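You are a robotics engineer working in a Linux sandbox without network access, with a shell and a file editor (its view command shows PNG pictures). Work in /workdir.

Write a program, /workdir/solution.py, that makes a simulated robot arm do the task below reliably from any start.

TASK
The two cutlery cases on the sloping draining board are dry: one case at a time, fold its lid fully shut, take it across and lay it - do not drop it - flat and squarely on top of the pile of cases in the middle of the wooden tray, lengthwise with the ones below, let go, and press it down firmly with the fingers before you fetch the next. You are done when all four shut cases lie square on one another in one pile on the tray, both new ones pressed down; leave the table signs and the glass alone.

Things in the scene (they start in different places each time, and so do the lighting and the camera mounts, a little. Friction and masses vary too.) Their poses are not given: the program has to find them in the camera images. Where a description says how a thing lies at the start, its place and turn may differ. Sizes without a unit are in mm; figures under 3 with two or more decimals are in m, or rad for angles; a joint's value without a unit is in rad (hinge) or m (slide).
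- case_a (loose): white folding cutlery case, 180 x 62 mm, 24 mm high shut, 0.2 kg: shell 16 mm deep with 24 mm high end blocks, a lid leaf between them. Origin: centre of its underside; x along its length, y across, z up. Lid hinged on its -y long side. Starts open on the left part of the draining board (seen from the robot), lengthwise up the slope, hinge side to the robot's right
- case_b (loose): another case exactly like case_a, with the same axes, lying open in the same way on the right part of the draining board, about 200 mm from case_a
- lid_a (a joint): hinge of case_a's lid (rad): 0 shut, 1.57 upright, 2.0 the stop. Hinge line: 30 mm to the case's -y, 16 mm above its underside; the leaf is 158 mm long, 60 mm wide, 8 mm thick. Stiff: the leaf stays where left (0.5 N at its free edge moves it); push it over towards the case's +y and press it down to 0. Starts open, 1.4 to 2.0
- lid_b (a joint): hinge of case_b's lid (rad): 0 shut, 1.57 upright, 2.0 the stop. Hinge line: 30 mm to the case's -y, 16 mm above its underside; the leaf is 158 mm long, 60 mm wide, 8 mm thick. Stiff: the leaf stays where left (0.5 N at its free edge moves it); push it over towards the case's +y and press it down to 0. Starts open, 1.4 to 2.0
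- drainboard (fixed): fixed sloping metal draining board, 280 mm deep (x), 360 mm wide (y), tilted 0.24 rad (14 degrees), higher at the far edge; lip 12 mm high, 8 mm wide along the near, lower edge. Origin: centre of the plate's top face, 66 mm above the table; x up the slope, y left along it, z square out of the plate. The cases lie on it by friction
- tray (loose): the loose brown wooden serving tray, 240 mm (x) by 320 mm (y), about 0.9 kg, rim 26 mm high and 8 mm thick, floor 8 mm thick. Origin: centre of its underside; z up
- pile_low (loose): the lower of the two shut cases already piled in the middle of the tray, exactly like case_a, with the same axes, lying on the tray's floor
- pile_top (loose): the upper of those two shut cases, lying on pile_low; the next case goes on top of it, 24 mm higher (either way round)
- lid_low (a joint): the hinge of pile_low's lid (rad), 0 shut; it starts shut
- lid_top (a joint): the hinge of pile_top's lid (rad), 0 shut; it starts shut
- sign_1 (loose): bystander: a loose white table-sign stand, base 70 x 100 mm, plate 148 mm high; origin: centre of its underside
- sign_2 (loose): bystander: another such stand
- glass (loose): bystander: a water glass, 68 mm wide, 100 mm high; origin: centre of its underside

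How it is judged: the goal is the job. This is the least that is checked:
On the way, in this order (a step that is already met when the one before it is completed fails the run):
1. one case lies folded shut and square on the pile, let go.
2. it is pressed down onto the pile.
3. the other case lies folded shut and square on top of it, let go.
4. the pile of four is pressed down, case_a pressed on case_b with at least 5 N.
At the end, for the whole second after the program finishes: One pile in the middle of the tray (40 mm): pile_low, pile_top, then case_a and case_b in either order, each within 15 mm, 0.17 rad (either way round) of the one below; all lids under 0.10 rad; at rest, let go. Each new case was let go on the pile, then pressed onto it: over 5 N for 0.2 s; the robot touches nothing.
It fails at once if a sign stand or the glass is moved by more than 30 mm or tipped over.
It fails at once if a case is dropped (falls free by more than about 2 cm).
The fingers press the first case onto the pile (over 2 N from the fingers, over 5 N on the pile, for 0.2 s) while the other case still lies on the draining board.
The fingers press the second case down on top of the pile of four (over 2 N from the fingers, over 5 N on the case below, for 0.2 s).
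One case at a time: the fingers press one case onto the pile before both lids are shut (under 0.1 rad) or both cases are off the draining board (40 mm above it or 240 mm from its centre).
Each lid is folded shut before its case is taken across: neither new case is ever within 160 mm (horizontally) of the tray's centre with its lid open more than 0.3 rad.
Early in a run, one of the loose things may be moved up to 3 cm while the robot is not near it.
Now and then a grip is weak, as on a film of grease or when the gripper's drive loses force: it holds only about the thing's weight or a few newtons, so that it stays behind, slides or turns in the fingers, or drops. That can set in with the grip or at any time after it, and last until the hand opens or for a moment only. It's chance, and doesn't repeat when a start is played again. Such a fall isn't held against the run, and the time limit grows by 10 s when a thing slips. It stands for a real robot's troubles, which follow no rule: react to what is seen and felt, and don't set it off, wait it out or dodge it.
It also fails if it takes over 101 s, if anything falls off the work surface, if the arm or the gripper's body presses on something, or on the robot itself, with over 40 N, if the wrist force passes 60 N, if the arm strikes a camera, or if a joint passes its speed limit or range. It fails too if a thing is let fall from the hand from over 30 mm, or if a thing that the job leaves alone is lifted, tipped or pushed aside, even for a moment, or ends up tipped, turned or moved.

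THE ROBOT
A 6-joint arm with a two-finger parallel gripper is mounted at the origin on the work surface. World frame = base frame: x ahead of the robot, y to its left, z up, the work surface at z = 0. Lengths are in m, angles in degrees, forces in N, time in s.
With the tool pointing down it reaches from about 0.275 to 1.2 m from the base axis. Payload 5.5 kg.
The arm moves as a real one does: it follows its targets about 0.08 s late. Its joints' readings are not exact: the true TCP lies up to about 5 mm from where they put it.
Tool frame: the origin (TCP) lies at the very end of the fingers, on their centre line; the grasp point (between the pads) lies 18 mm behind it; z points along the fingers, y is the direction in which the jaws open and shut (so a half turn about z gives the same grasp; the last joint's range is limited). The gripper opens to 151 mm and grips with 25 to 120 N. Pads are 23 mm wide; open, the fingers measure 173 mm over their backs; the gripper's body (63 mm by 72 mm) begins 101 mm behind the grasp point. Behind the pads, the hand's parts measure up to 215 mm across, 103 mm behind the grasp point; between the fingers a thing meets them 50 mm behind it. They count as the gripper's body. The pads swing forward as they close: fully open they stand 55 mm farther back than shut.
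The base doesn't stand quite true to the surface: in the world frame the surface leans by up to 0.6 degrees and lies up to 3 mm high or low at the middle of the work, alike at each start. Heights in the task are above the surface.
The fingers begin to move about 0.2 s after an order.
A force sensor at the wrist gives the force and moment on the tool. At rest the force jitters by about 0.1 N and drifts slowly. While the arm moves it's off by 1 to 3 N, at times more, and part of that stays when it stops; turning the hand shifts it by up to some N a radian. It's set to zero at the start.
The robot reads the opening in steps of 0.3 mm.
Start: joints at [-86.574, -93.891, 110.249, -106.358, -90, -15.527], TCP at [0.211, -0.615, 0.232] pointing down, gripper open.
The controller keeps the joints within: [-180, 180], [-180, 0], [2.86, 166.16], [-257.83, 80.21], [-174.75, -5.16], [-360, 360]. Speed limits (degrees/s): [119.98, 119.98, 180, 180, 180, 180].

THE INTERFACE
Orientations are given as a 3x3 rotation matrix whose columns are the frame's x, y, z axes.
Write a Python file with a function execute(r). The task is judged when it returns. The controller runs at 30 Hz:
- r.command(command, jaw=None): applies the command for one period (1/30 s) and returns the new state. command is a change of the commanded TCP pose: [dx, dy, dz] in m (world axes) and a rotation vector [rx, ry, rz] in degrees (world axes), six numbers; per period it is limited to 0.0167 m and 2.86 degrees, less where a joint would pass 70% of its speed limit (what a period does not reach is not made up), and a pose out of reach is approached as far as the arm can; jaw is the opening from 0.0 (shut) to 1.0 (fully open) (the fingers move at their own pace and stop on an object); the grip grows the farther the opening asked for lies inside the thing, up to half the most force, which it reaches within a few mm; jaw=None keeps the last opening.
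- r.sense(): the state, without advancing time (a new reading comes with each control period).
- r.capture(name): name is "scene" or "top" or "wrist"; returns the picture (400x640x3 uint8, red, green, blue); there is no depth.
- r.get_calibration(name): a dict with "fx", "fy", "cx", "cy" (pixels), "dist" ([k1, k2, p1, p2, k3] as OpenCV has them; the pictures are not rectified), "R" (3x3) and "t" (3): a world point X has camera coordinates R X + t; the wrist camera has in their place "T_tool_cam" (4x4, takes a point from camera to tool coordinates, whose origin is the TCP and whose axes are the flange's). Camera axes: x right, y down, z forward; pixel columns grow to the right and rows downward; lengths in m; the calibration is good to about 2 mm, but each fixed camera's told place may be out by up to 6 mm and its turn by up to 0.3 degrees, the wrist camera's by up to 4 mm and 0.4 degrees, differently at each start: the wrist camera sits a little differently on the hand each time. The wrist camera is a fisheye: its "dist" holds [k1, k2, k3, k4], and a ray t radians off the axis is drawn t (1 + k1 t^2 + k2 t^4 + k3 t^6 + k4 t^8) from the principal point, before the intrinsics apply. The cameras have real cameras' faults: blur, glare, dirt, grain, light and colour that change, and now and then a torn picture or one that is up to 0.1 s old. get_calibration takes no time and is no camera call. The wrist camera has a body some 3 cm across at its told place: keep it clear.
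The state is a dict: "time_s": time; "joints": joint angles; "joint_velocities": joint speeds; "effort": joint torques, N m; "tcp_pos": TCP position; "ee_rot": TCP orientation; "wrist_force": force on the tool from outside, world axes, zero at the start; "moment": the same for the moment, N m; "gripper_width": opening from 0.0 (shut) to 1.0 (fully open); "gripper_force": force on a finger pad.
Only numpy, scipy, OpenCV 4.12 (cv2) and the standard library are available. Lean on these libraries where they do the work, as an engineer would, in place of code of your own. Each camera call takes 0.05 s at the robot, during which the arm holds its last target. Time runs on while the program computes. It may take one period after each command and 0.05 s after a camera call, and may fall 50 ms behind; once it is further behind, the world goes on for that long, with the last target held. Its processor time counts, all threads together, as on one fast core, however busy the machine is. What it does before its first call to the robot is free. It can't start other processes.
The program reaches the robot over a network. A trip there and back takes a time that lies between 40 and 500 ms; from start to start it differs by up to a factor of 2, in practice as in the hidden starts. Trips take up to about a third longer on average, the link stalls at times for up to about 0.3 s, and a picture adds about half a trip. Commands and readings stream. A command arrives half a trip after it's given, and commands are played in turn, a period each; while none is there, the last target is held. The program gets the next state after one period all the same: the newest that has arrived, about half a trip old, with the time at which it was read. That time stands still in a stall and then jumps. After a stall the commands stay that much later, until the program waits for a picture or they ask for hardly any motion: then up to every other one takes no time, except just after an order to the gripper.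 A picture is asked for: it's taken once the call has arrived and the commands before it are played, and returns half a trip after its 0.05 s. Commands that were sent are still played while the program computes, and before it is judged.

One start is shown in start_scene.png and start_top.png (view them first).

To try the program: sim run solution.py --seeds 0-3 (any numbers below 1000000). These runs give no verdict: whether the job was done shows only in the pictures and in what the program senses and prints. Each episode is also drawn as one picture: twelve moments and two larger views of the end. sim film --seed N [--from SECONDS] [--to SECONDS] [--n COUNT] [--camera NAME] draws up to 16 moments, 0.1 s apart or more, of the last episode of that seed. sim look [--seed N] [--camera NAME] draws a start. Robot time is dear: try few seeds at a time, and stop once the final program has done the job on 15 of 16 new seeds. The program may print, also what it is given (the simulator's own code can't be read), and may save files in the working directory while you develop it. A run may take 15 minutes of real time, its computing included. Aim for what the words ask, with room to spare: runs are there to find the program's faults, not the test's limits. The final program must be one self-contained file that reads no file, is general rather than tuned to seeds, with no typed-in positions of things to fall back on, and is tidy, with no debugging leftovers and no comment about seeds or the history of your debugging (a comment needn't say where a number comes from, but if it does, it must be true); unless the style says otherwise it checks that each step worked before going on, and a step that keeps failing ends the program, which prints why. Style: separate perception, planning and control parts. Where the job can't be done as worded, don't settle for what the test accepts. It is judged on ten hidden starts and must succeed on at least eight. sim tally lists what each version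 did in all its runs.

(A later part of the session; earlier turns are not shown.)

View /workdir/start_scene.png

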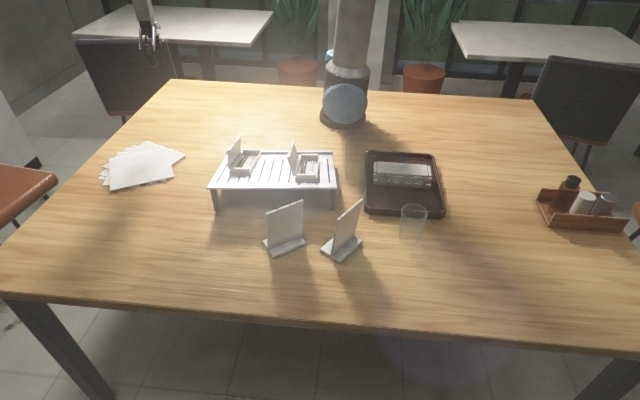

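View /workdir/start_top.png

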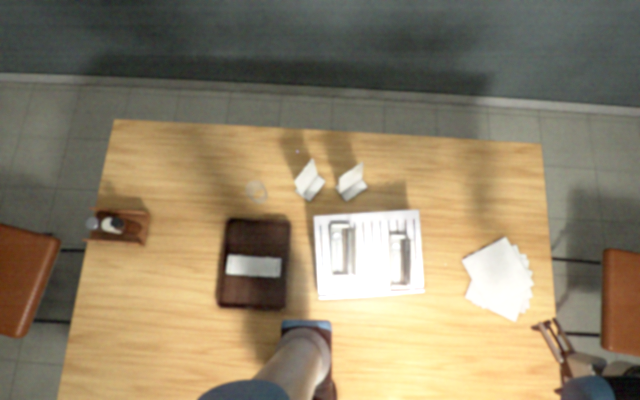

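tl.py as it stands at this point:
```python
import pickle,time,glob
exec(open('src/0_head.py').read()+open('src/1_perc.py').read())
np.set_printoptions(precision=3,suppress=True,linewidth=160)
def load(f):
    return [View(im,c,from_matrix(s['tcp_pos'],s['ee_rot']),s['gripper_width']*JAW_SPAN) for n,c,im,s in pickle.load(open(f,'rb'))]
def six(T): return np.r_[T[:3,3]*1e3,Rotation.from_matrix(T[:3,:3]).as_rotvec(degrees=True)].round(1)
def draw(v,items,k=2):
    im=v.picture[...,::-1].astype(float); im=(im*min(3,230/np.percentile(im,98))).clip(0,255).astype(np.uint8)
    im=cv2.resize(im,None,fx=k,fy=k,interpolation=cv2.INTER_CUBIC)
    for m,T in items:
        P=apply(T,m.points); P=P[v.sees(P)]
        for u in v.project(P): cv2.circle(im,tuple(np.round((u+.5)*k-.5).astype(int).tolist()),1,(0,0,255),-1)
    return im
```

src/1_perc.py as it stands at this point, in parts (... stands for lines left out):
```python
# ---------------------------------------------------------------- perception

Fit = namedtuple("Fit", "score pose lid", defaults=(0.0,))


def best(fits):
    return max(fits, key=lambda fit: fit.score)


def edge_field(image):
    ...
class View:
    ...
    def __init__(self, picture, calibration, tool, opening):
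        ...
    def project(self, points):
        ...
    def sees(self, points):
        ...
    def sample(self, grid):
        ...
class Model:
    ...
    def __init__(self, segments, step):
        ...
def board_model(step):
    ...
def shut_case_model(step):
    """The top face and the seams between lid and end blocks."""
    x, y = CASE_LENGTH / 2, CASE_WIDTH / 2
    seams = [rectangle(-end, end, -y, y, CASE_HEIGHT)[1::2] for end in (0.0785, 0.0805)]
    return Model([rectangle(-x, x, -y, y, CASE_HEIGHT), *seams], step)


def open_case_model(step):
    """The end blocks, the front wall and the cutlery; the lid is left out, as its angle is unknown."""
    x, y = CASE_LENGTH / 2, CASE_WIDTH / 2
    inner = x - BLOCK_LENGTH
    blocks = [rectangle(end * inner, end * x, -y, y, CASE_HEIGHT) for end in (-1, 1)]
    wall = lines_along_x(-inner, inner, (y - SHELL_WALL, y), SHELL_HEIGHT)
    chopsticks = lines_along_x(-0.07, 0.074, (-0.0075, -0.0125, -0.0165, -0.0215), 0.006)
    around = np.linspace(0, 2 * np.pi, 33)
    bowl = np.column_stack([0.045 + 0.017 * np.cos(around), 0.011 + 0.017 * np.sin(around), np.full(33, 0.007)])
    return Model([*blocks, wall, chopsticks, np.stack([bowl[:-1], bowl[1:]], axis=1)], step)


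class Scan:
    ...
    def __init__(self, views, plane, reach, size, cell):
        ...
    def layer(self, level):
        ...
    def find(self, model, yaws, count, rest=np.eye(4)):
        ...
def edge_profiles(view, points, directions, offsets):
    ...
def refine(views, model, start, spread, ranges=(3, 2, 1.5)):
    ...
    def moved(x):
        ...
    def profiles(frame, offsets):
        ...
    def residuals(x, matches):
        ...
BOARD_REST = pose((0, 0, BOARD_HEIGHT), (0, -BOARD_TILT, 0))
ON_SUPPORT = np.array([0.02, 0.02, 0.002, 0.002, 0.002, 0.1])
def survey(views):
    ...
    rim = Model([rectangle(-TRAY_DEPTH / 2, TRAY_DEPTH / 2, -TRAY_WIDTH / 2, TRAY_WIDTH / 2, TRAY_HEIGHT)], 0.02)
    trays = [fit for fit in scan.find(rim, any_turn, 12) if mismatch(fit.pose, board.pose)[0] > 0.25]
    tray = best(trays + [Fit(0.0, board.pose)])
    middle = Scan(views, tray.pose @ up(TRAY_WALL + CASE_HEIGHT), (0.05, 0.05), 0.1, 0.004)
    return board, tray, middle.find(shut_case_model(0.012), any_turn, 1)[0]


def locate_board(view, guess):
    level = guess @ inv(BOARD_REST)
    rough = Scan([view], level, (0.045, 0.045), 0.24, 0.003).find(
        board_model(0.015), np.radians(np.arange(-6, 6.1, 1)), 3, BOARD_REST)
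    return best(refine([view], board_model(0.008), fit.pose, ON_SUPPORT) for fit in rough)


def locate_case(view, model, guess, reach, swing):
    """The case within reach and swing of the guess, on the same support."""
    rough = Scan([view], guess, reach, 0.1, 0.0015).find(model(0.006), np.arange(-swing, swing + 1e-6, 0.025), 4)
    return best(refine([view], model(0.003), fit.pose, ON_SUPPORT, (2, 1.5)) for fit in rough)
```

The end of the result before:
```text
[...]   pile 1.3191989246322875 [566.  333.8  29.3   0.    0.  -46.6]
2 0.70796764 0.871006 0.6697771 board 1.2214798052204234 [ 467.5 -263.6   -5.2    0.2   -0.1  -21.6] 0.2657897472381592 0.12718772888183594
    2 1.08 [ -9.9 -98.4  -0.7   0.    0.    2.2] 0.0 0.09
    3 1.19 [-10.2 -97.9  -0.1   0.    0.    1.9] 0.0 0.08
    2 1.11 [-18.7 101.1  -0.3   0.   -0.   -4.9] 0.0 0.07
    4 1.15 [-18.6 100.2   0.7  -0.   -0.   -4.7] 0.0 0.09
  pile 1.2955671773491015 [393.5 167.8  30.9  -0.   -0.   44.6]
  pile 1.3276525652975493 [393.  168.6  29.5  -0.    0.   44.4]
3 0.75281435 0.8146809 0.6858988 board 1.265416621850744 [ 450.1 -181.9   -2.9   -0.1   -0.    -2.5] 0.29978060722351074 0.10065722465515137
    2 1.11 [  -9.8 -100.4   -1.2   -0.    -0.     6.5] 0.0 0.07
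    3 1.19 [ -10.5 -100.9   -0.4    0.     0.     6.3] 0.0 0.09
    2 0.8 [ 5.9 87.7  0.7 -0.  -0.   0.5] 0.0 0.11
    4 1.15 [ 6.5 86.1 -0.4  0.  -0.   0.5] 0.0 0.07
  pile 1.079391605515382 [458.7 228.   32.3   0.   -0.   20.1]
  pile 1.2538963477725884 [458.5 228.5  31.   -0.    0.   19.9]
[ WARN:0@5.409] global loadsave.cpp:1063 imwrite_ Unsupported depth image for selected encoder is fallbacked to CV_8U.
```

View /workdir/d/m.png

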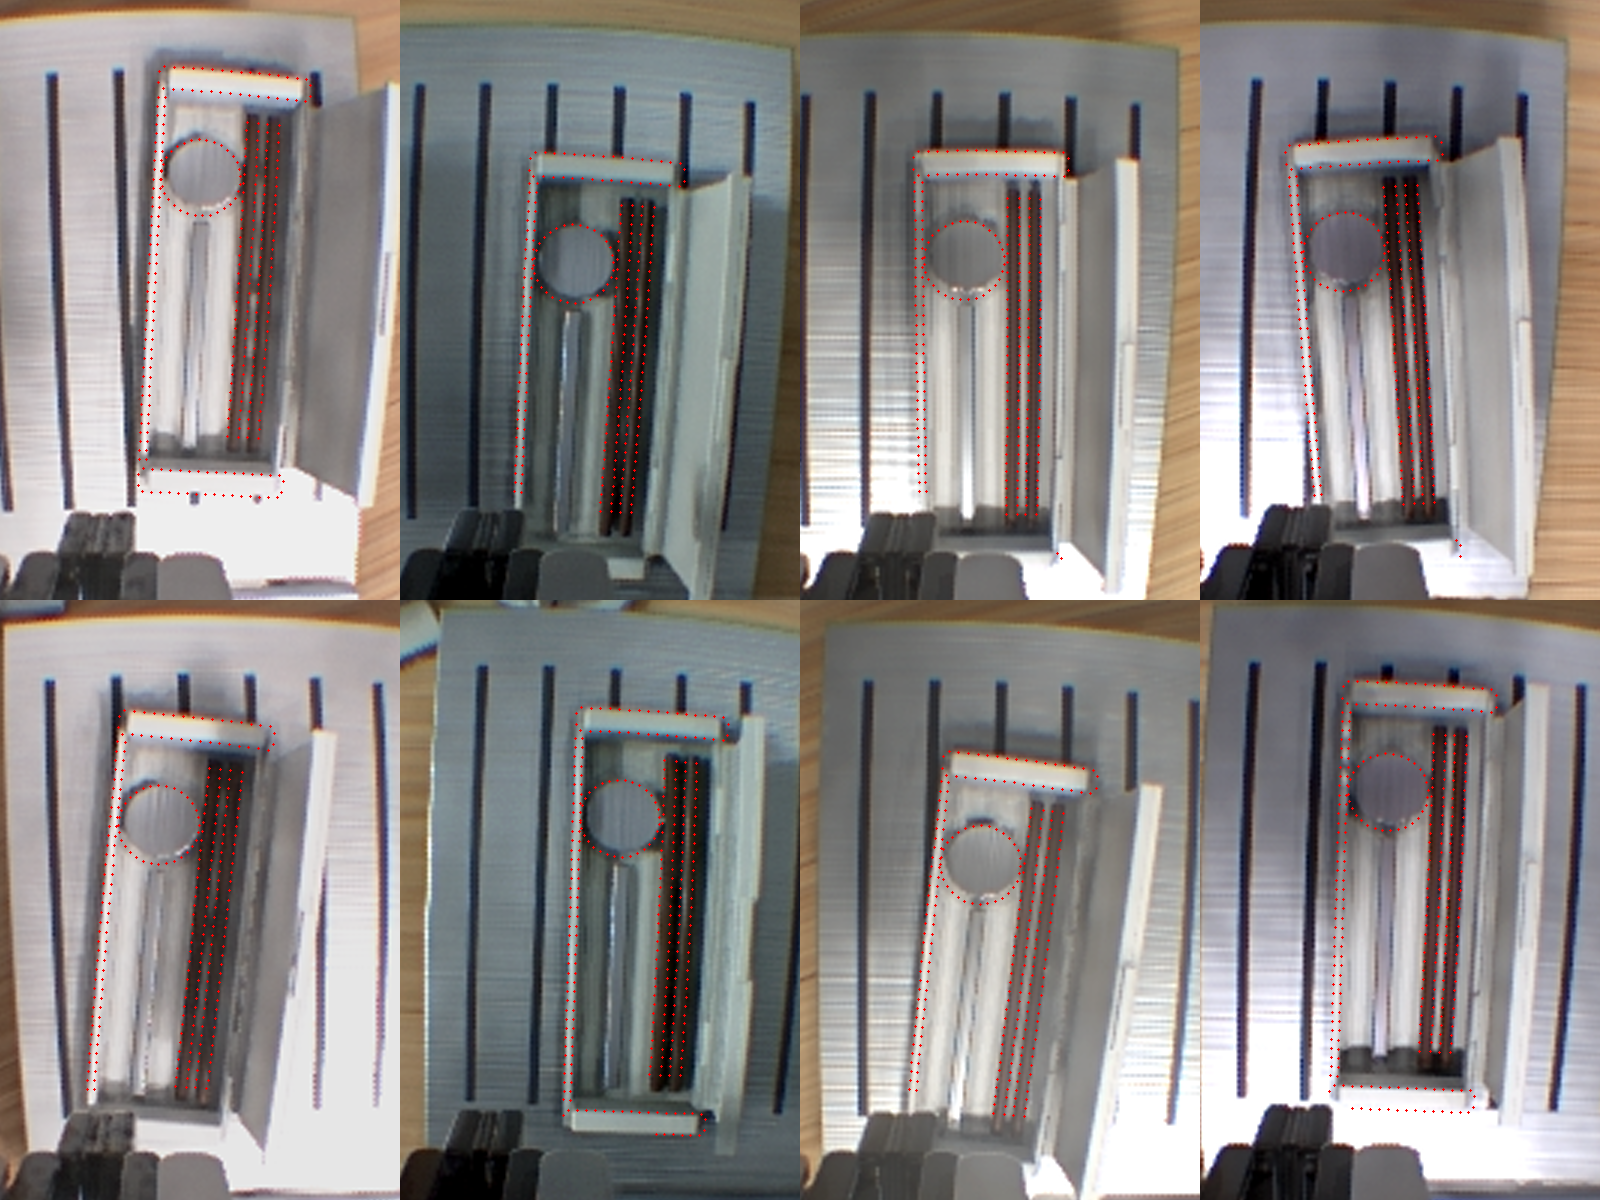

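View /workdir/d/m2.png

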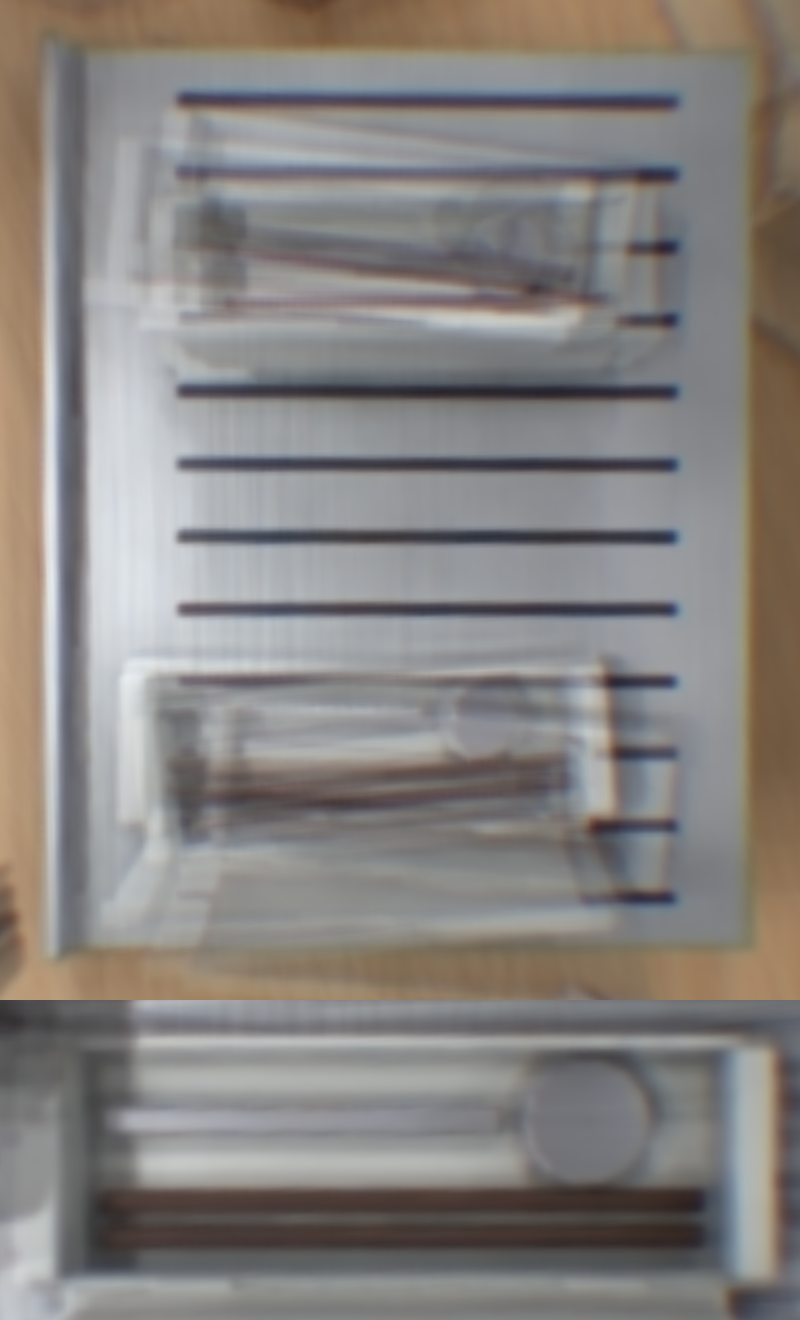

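```bash
cd /workdir; python3 - <<'E'
s=open('src/1_perc.py').read()
s=s.replace("0.045 + 0.017 * np.cos(around), 0.011 + 0.017 * np.sin","0.0465 + 0.016 * np.cos(around), 0.01 + 0.016 * np.sin")
s=s.replace("rectangle(end * inner, end * x, -y, y, CASE_HEIGHT)","rectangle(end * inner, end * x, -0.029, 0.029, CASE_HEIGHT)")
s=s.replace('''x, y = CASE_LENGTH / 2, CASE_WIDTH / 2
    seams''','''x, y = CASE_LENGTH / 2, LID_WIDTH / 2
    seams''')
s=s.replace('"score pose lid", defaults=(0.0,))','"score pose")')
s=s.replace("def locate_case(view, model, guess, reach, swing):","def locate_case(view, model, guess, reach, swing, spread=ON_SUPPORT):").replace("fit.pose, ON_SUPPORT, (2, 1.5))","fit.pose, spread, (2, 1.5))")
s+='''def locate_in_hand(view, expected):
    """The held case in the tool's frame; between the pads it can only slide and pitch."""
    model, spread = shut_case_model(0.003), np.array([0.005, 0.003, 0.005, 0.003, 0.06, 0.01])
    fit = refine([view], model, view.tool @ expected, spread, (4, 2, 1.5))
    return fit._replace(pose=inv(view.tool) @ fit.pose)


'''
open('src/1_perc.py','w').write(s)
E
cat > src/2_plan.py <<'E'
# ------------------------------------------------------------------ planning

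DOWN = pose(rotvec=(np.pi, 0, 0))  # the tool facing a frame from above, jaws across its y
TRAVEL_HEIGHT = SIGN_HEIGHT + 0.05  # clears the signs and an open lid on the board
OPEN = CASE_WIDTH + 0.022
SQUEEZE = CASE_WIDTH - 0.010
TIP_CLEARANCE = 0.0035  # fingertips above the underside of a gripped case


def outward(frame):
    """Of a frame and its half turn, the one that keeps the wrist camera away from the arm."""
    return frame if frame[:2, 0] @ frame[:2, 3] >= 0 else frame @ turn(np.pi)


def levelled(frame):
    return pose(frame[:3, 3], (0, 0, yaw_of(frame)))


def aloft(tool):
    return up(max(0.0, TRAVEL_HEIGHT - tool[2, 3])) @ tool


def within_reach(tool):
    """The pose, shifted away from the base if the wrist would come too close to it."""
    wrist = apply(tool, (0, 0, -0.38))[:2]
    return pose((*(wrist * max(0.0, 0.3 / norm(wrist) - 1)), 0)) @ tool


def overview_pose(frame, back=0.09, aside=0.03):
    """Upright at travel height, with the thing at frame in sight ahead of the fingers."""
    return within_reach(aloft(levelled(frame) @ pose((-back, aside, 0)) @ DOWN))


def close_up_pose(case):
    return within_reach(case @ pose((-0.045, 0.005, CASE_HEIGHT + 0.04)) @ DOWN)


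def top_pose(case, gap):
    return case @ up(CASE_HEIGHT + gap) @ DOWN


def grasp_pose(case):
    return case @ up(TIP_CLEARANCE - tip_setback(CASE_WIDTH)) @ DOWN


def fold_path(case, gap):
    """Poses that sweep the shut fingers from behind the lid's stop round the hinge to gap above the shut lid.

    The push is near the free edge, where it takes least force, and spirals in
    towards the hinge, so that the fingers' friction holds the case down.
    """
    angles = np.linspace(np.pi / 2, gap / 0.044, 12)
    radii = np.linspace(0.051, 0.044, 12)
    corners = [apply(pose(HINGE, (LID_STOP, 0, 0)), (0, LID_WIDTH, LID_THICKNESS)) + (0, -0.012, -0.009)]
    corners += [apply(pose(HINGE, (a, 0, 0)), (0, r, LID_THICKNESS)) for a, r in zip(angles, radii)]
    return [case @ pose(corner - (0, FINGER_THICKNESS, 0)) @ DOWN for corner in corners]


def ease(u):
    u = np.clip(u, 0, 1)
    return u**3 * (10 - 15 * u + 6 * u * u)


class Trajectory:
    """Minimum-jerk legs through a list of poses, overlapping so as to round the corners."""

    def __init__(self, poses, pace):
        self.start, self.legs, self.duration = poses[0], [], 0.0
        previous = 0.0
        for a, b in zip(poses, poses[1:]):
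            shift = b[:3, 3] - a[:3, 3]
            spin = Rotation.from_matrix(b[:3, :3] @ a[:3, :3].T).as_rotvec()
            wrists = np.linspace(apply(a, (0, 0, -0.38)), apply(b, (0, 0, -0.38)), 9)[:, :2]
            slew = norm(wrists[-1] - wrists[0]) / norm(wrists, axis=1).min()
            time = max(0.2, 2.2 * np.sqrt(norm(shift)), slew / 0.62, (norm(spin) + slew) / 1.1) / pace
            begin = self.duration - 0.3 * min(previous, time)
            self.legs.append((begin, time, shift, spin))
            self.duration, previous = begin + time, time

    def __call__(self, t):
        frame = self.start
        for begin, time, shift, spin in self.legs:
            s = ease((t - begin) / time)
            frame = from_matrix(frame[:3, 3] + s * shift, pose(rotvec=s * spin)[:3, :3] @ frame[:3, :3])
        return frame


class Stroke:
    """One smooth stroke along a polyline of poses that share their orientation."""

    def __init__(self, poses, duration):
        self.rotation, self.duration = poses[0][:3, :3], duration
        self.points = np.array([frame[:3, 3] for frame in poses])
        self.lengths = np.r_[0, np.cumsum(norm(np.diff(self.points, axis=0), axis=1))]

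    def __call__(self, t):
        s = self.lengths[-1] * np.sin(np.pi / 2 * min(t / self.duration, 1)) ** 2
        return from_matrix([np.interp(s, self.lengths, axis) for axis in self.points.T], self.rotation)


E
cat > src/3_ctrl.py <<'E'
# ------------------------------------------------------------------- control

PERIOD = 1 / 30


class Slipped(Exception):
    """The case is no longer held."""


class Arm:
    """Motion, touch, gripper and cameras on top of the robot's incremental interface."""

    def __init__(self, robot):
        self.robot = robot
        self.state = robot.sense()
        self.target = self.tool
        self.jaw = self.opening
        self.holding = False
        self.last_held = self.tool

    @property
    def tool(self):
        return from_matrix(self.state["tcp_pos"], self.state["ee_rot"])

    @property
    def opening(self):
        return self.state["gripper_width"] * JAW_SPAN

    @property
    def time(self):
        return self.state["time_s"]

    @property
    def lost(self):
        return self.holding and self.opening < CASE_WIDTH - 0.005

    def step(self, target=None):
        """Command one period; True if a new reading came with it."""
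        target = self.target if target is None else target
        spin = Rotation.from_matrix(target[:3, :3] @ self.target[:3, :3].T).as_rotvec(degrees=True)
        before = self.time
        self.state = self.robot.command(np.r_[target[:3, 3] - self.target[:3, 3], spin], self.jaw / JAW_SPAN)
        self.target = target
        if self.holding and self.opening > CASE_WIDTH - 0.003:
            self.last_held = self.tool
        return self.time > before

    def readings(self, count):
        """Hold still for this many new readings."""
        states = []
        while len(states) < count:
            if self.step():
                states.append(self.state)
        return states

    def follow(self, trajectory):
        """Play a trajectory, braking to a halt if the held case goes missing."""
        t, rate = 0.0, 1.0
        while t < trajectory.duration and rate > 0:
            t += rate * PERIOD
            self.step(trajectory(t))
            if self.lost:
                rate -= 0.2
        arrived = self.settle()
        if self.lost:
            raise Slipped
        return arrived

    def settle(self):
        """Wait for the arm to reach its target; if it comes to rest short of it, adopt its pose and return False."""
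        still = 0
        while still < 15:
            error = inv(self.target) @ self.tool
            if norm(error[:3, 3]) < 0.0002 and norm(error[:3, :3] - np.eye(3)) < 0.002:
                return True
            still = still + 1 if np.abs(self.readings(1)[0]["joint_velocities"]).max() < 1 else 0
        self.target = self.tool
        return False

    def move(self, *poses, pace=1.0):
        for _ in range(3):
            if self.follow(Trajectory([self.target, *poses], pace)):
                return
            poses, pace = poses[-1:], 0.7 * pace
        if norm(self.tool[:3, 3] - poses[-1][:3, 3]) > 0.002:
            raise Failure("the arm cannot reach %s" % poses[-1][:3, 3].round(3))

    def await_jaw(self):
        for _ in range(75):
            if abs(self.opening - self.jaw) < 0.002:
                return
            self.readings(1)
        raise Failure("the fingers are blocked")

    def grip(self):
        """Close on a case; True if it is felt firmly between the pads."""
        self.jaw, firm = SQUEEZE, 0
        for _ in range(40):
            force = self.readings(1)[0]["gripper_force"]
            firm = firm + 1 if force > 20 and abs(self.opening - CASE_WIDTH) < 0.004 else 0
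            if firm == 4:
                self.holding, self.last_held = True, self.tool
                break
        return self.holding

    def release(self):
        self.holding, self.jaw = False, OPEN
        self.await_jaw()

    def capture(self, camera="wrist"):
        picture = self.robot.capture(camera)
        self.state = self.robot.sense()
        return View(picture, self.robot.get_calibration(camera), self.tool, self.opening)

    def push(self, direction, depth, force, dwell, lead):
        """Creep along direction until force has been met for dwell seconds; False if nothing is there within depth.

        Contact is stiff and readings come late, so the target never runs more
        than lead ahead of the last reading. That bounds the force even in a stall.
        """
        tare = np.median([state["wrist_force"] for state in self.readings(4)], axis=0)
        start, travel, since, deadline = self.target, 0.0, None, self.time + 4 + 0.3 * depth / lead
        while travel < depth and self.time < deadline:
            if not self.step(pose(travel * direction) @ start):
                continue
            if self.lost:
                raise Slipped
            felt = (tare - self.state["wrist_force"]) @ direction
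            reached = (self.tool[:3, 3] - start[:3, 3]) @ direction
            if felt < min(0.6 * force, 2.5):
                travel = min(travel + lead / 5, reached + lead)
            else:
                travel += 1.5e-6 * (force - felt)
            if felt < 0.6 * force:
                since = None
            elif since is None:
                since = self.time
            elif self.time - since >= dwell:
                return True
        return False


E
cat > src/4_job.py <<'E'
# ----------------------------------------------------------------------- job

class Job:
    def __init__(self, robot):
        self.arm = Arm(robot)

    def run(self):
        arm = self.arm
        board, tray, pile = survey([arm.capture("scene"), arm.capture("top")])
        self.board, self.tray, self.pile = board.pose, tray.pose, outward(pile.pose)
        for side in (-1, 1):
            slot = pose((0, side * CASE_SPACING / 2, 0))
            arm.jaw = 0.0
            arm.move(aloft(arm.target), overview_pose(self.board @ slot))
            view = arm.capture()
            self.board = locate_board(view, self.board).pose
            case = locate_case(view, open_case_model, self.board @ slot, (0.06, 0.055), 0.25).pose
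            path = fold_path(case, 0.007)
            arm.move(path[0] @ up(-0.04), path[0])
            arm.follow(Stroke(path, 2.2))
            ok = arm.push(-case[:3, 2], 0.016, 8, 0.15, 0.0005)
            dz = (inv(case) @ arm.tool)[2, 3] - CASE_HEIGHT
            print("lid", ok, dz)
            case = case @ up(dz)
            arm.jaw = OPEN
            arm.move(top_pose(case, 0.015), close_up_pose(case))
            arm.await_jaw()
            seen = locate_case(arm.capture(), shut_case_model, case, (0.03, 0.03), 0.25).pose
            print("slid", six(inv(case) @ seen))
            bias = (inv(seen) @ case)[2, 3]
            case = seen @ up(bias)
            grasp = grasp_pose(case)
            arm.move(grasp @ up(-0.035), grasp)
            print("grip", arm.grip())
            held = inv(grasp) @ case
            h = locate_in_hand(arm.capture(), held); print("held", six(inv(held) @ h.pose))
            arm.move(grasp @ up(-0.03), aloft(levelled(case) @ DOWN), overview_pose(self.pile, 0.09, 0.1))
            view = arm.capture()
            h = locate_in_hand(view, held); print("held", six(inv(held) @ h.pose))
            self.pile = locate_case(view, shut_case_model, self.pile, (0.045, 0.045), 0.2).pose
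            goal = self.pile @ up(CASE_HEIGHT + bias) @ inv(held)
            arm.move(aloft(goal), up(0.006) @ goal)
            ok = arm.push(-self.pile[:3, 2], 0.014, 2, 0.06, 0.0003)
            print("lay", ok, "vs vision", arm.tool[2, 3] - goal[2, 3], "bias", bias, "z", (arm.tool @ held)[2, 3])
            case = arm.tool @ held
            arm.release()
            arm.move(top_pose(case, 0.01), close_up_pose(case))
            seen = locate_case(arm.capture(), shut_case_model, case, (0.03, 0.03), 0.25).pose
            print("placed", six(inv(self.pile) @ seen))
            arm.jaw = 0.0
            arm.move(top_pose(case, 0.012))
            arm.await_jaw()
            arm.move(top_pose(case, 0.003))
            ok = arm.push(-case[:3, 2], 0.01, 15, 0.6, 0.0005)
            print("press", ok, (inv(case) @ arm.tool)[2, 3] - CASE_HEIGHT)
            self.pile = seen
        arm.move(aloft(arm.target))


def execute(r):
    try:
        Job(r).run()
    except Failure as failure:
        print("stopped:", failure)
E
cat > dbg.py <<'E'

# ---- development wrapper
import pickle, time as _t
np.set_printoptions(precision=3,suppress=True,linewidth=160)
def six(T): return np.r_[T[:3,3]*1e3,Rotation.from_matrix(T[:3,:3]).as_rotvec(degrees=True)].round(1)
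_L={'cap':[],'st':[],'calls':[]}
class _R:
    def __init__(s,r): s.r=r
    def __getattr__(s,n): return getattr(s.r,n)
    def command(s,c,j=None):
        if 'HOOK' in globals(): j=HOOK(c,j)
        st=s.r.command(c,j); _L['st'].append(dict(st,jaw=j)); return st
    def capture(s,n):
        im=s.r.capture(n); _L['cap'].append((n,s.r.get_calibration(n),im,s.r.sense())); return im
def _now(): return _L['st'][-1]['time_s'] if _L['st'] else 0
def _wrap(n):
    f=globals()[n]
    def g(*a,**k):
        o=f(*a,**k); m=[x.__name__ for x in a if callable(x)]
        _L['calls'].append((n,m,len(_L['cap'])-1,o.score,o.pose,[x for x in a if isinstance(x,(np.ndarray,tuple,float))]))
        if VERB: print('  %.1f'%_now(),n,*m,'%.2f'%o.score,six(o.pose))
        return o
    globals()[n]=g
VERB=1
for _n in ('locate_board','locate_case','locate_in_hand','search_case','measure_case'):
    if _n in globals(): _wrap(_n)
_push=Arm.push
def _p(s,d,*a,**k):
    i=len(_L['st']); t=s.time; p=s.tool[:3,3]; o=_push(s,d,*a,**k); F=np.array([-x['wrist_force']@d for x in _L['st'][i:]]); F-=F[:4].mean()
    print('  %.1f push'%t,a[:2],bool(o),'took %.1f went %.1f peak %.1f end %.1f'%(s.time-t,(s.tool[:3,3]-p)@d*1e3,F.max(),F[-1])); return o
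Arm.push=_p
_ex=execute
def execute(r):
    try: _ex(_R(r))
    finally:
        name='d/r_%d.pkl'%(_t.time()*1e4%1e9); print('LOG',name); pickle.dump(_L,open(name,'wb'))
E
cat > go.sh <<'E'
#!/bin/bash
# go.sh seeds [hook file]
cd /workdir; cat src/*.py > solution.py; cat solution.py dbg.py $2 > dev.py
sim run dev.py --seeds $1 > last.txt 2>&1
awk '/^seed [0-9]+:/{s=$2; sub(":","",s)} /LOG/{system("mv "$2" d/s"s".pkl")}' last.txt
grep -v -e LOG -e printed: last.txt
E
chmod +x go.sh; ./go.sh 0-1
```

```text
seed 0: ran (68.04 s, 0.6 s of it while the program computed)
  peaks (forces smoothed over 0.04 s; joint_speed as a share of its limit): {'wrist_N': 21.79, 'joint_speed': 0.56}
      2.6 locate_board 1.04 [ 462.1 -179.1   65.4   -2.8  -13.5  -22.7]
      2.6 locate_case open_case_model 0.92 [ 430.9 -288.3   67.7   -2.4  -13.7  -26.9]
      6.8 push (0.016, 8) True took 5.9 went 11.5 peak 13.3 end 13.3
    lid True -0.004490753830551898
      13.7 locate_case shut_case_model 1.03 [ 430.9 -289.9   64.9   -2.4  -13.6  -26.8]
    slid [ 0.1 -1.5  1.6  0.   0.   0. ]
    grip True
      15.6 locate_in_hand 1.20 [  -0.1    0.7   -4.1 -180.     0.4   -2.8]
    held [-0.1 -0.7  1.3  0.   1.8  0.2]
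      19.8 locate_in_hand 1.35 [   0.5    1.    -3.8 -180.     0.1   -0.6]
    held [ 0.5 -1.   1.   0.   0.4  0. ]
      19.8 locate_case shut_case_model 1.04 [568.2 214.1  30.8  -0.    0.   17.6]
      21.9 push (0.014, 2) True took 4.6 went 4.3 peak 1.6 end 1.6
    lay True vs vision 0.0015795856799781863 bias -0.001589034996631114 z 0.054837528487591825
      29.2 locate_case shut_case_model 1.26 [568.1 213.4  58.7  -0.   -0.   17.7]
    placed [-0.3 -0.6 27.9  0.  -0.   0.1]
      30.8 push (0.01, 15) True took 3.1 went 3.5 peak 10.9 end 10.9
    press True -0.0006437465674742973
      35.9 locate_board 1.36 [ 464.3 -181.6   62.2   -2.7  -13.5  -22.3]
      35.9 locate_case open_case_model 0.97 [501.5 -79.6  62.6  -1.9 -13.8 -29.3]
      40.0 push (0.016, 8) True took 4.9 went 9.1 peak 14.6 end 14.6
    lid True -0.002077120983327699
      45.9 locate_case shut_case_model 1.01 [501.1 -79.9  62.7  -1.9 -13.7 -29.3]
    slid [-0.2 -0.5  2.2  0.   0.   0.1]
    grip True
      47.9 locate_in_hand 1.30 [  -0.     1.1   -5.7 -180.     0.4   -1.7]
    held [-0.  -1.1  2.9  0.   1.1  0.3]
      51.4 locate_in_hand 1.36 [   0.2    1.    -5.2 -180.    -0.    -1.1]
    held [ 0.2 -1.   2.4  0.   0.7 -0. ]
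      51.4 locate_case shut_case_model 1.14 [569.  214.4  56.6  -0.   -0.   17.8]
      53.4 push (0.014, 2) True took 5.2 went 5.5 peak 2.2 end 2.2
    lay True vs vision 0.0003472478374606236 bias -0.0022493842189011265 z 0.07867649305241284
      60.9 locate_case shut_case_model 1.30 [568.6 213.7  83.2  -0.   -0.   17.9]
    placed [-0.6 -0.6 26.6  0.  -0.   0.1]
      62.5 push (0.01, 15) True took 3.0 went 3.4 peak 10.9 end 10.9
    press True -0.0005403416716733209
seed 1: ran (58.54 s, 0.61 s of it while the program computed)
  peaks (forces smoothed over 0.04 s; joint_speed as a share of its limit): {'wrist_N': 22.53, 'joint_speed': 0.62}
      2.7 locate_board 1.35 [ 562.8 -164.8   61.5    0.4  -13.8    1.8]
      2.7 locate_case open_case_model 0.94 [ 551.1 -260.7   58.     0.5  -13.7    1.4]
      6.7 push (0.016, 8) True took 3.5 went 8.1 peak 12.8 end 12.8
    lid True -0.0010857343742589204
      11.1 locate_case shut_case_model 1.20 [ 550.2 -261.1   59.8    0.5  -13.7    1.1]
    slid [-0.4 -0.3  3.1  0.   0.  -0.4]
    grip True
      12.9 locate_in_hand 1.09 [  -0.5    0.2  -15.5 -180.     0.2   -3.5]
    held [-0.5 -0.2 12.7  0.   2.2  0.1]
      17.7 locate_in_hand 1.36 [  -0.2   -3.1   -3.5 -180.    -0.2   -1.8]
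    held [-0.2  3.1  0.6  0.   1.1 -0.1]
      17.7 locate_case shut_case_model 1.15 [566.5 333.1  31.3  -0.    0.  -46.5]
      19.6 push (0.014, 2) True took 2.3 went 2.6 peak 3.1 end 3.1
    lay True vs vision 0.0033194675703914975 bias -0.0030651303229087823 z 0.055557711280963124
      24.1 locate_case shut_case_model 1.36 [569.1 335.3  56.   -0.    0.  -46.2]
    placed [ 0.1  3.4 24.7  0.   0.   0.3]
      25.6 push (0.01, 15) True took 2.8 went 3.6 peak 11.3 end 11.3
    press True -0.0006701794494955865
      30.5 locate_board 1.14 [ 564.5 -166.9   61.     0.4  -13.8    2.1]
      30.5 locate_case open_case_model 1.11 [558.5 -80.5  60.2   0.4 -13.7   2.3]
      34.6 push (0.016, 8) True took 2.9 went 6.5 peak 13.7 end 13.7
    lid True 0.00043667426613916427
      38.5 locate_case shut_case_model 1.28 [557.6 -80.8  62.5   0.5 -13.7   2.2]
    slid [-0.3 -0.2  2.   0.   0.  -0.1]
    grip True
      40.3 locate_in_hand 1.18 [ -1.4  -2.9  -6.  179.9   0.1   6.7]
    held [-1.4  2.9  3.2 -0.   4.2 -0.1]
      44.4 locate_in_hand 1.33 [ -0.2  -2.9  -4.4 180.    0.2   1.4]
    held [-0.2  2.9  1.5 -0.   0.9 -0.1]
      44.4 locate_case shut_case_model 1.19 [570.  334.5  55.8  -0.    0.  -46.2]
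      46.2 push (0.014, 2) True took 3.5 went 4.3 peak 2.1 end 2.1
    lay True vs vision 0.0016210669866945082 bias -0.0020216675803388373 z 0.07941521070702029
      51.9 locate_case shut_case_model 1.37 [572.1 337.   81.3  -0.    0.  -46. ]
    placed [-0.3  3.2 25.5  0.   0.   0.2]
      53.4 push (0.01, 15) True took 2.8 went 3.5 peak 10.9 end 10.8
    press True -0.0005754868707705044
seed 0 drawn, picture: /workdir/pics/film_16_0.png
seed 1 drawn, picture: /workdir/pics/film_16_1.png
2 run
```

View /workdir/pics/film_16_0.png

```bash
cd /workdir; cat >> tl.py <<'E'
def run(n):
    L=pickle.load(open('d/s%s.pkl'%n,'rb'))
    L['V']=[View(im,c,from_matrix(s['tcp_pos'],s['ee_rot']),s['gripper_width']*JAW_SPAN) for n,c,im,s in L['cap']]
    return L
E
cat > show.py <<'E'
from tl import *
import sys
ims=[]
for n in sys.argv[1:]:
    L=run(n)
    for i,v in enumerate(L['V']):
        if not v.on_wrist: continue
        it=[]
        for f,m,k,s,T,_ in L['calls']:
            if k==i and f!='locate_board': it.append((globals()[m[0]](.008) if m else shut_case_model(.008), v.tool@T if 'hand' in f else T))
        im=draw(v,it,1.4)[0:420,290:610].copy(); cv2.putText(im,'%s #%d %.1f'%(n,i,L['cap'][i][3]['time_s']),(5,410),0,.6,(0,255,0),2); ims.append(im)
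while len(ims)%5: ims.append(ims[0]*0)
cv2.imwrite('d/m.png',np.vstack([np.hstack(ims[i:i+5]) for i in range(0,len(ims),5)]))
E
python3 show.py 0 1
cat > plot.py <<'E'
import pickle,sys,numpy as np,cv2
out=[]
for n in sys.argv[1].split(','):
    S=pickle.load(open('d/s%s.pkl'%n,'rb'))['st']; t=np.array([s['time_s'] for s in S])
    a,b=(float(x) for x in sys.argv[2:4]) if len(sys.argv)>3 else (0,t[-1])
    for Y,lo,hi,g in (([s['wrist_force'] for s in S],-6,16,2),([[s['gripper_force'],s['gripper_width']*151,s['tcp_pos'][2]*500] for s in S],0,110,10)):
        im=np.full((280,1600,3),255,np.uint8); X=(t-a)/(b-a)*1600
        for y in range(lo,hi,g): p=int(280-(y-lo)/(hi-lo)*280); cv2.line(im,(0,p),(1600,p),(225,)*3); cv2.putText(im,str(y),(0,p),0,.35,(0,0,0))
        for x in range(int(a),int(b)+1,2): cv2.putText(im,str(x),(int((x-a)/(b-a)*1600),10),0,.35,(0,0,0))
        for y,c in zip(np.array(Y).T,((0,0,255),(0,160,0),(255,0,0))): cv2.polylines(im,[np.c_[X,280-(y-lo)/(hi-lo)*280].astype(np.int32)],False,c)
        out.append(im)
cv2.imwrite('d/m2.png',np.vstack(out))
E
python3 plot.py 0,1 0 36
```

View /workdir/d/m.png

View /workdir/d/m2.png

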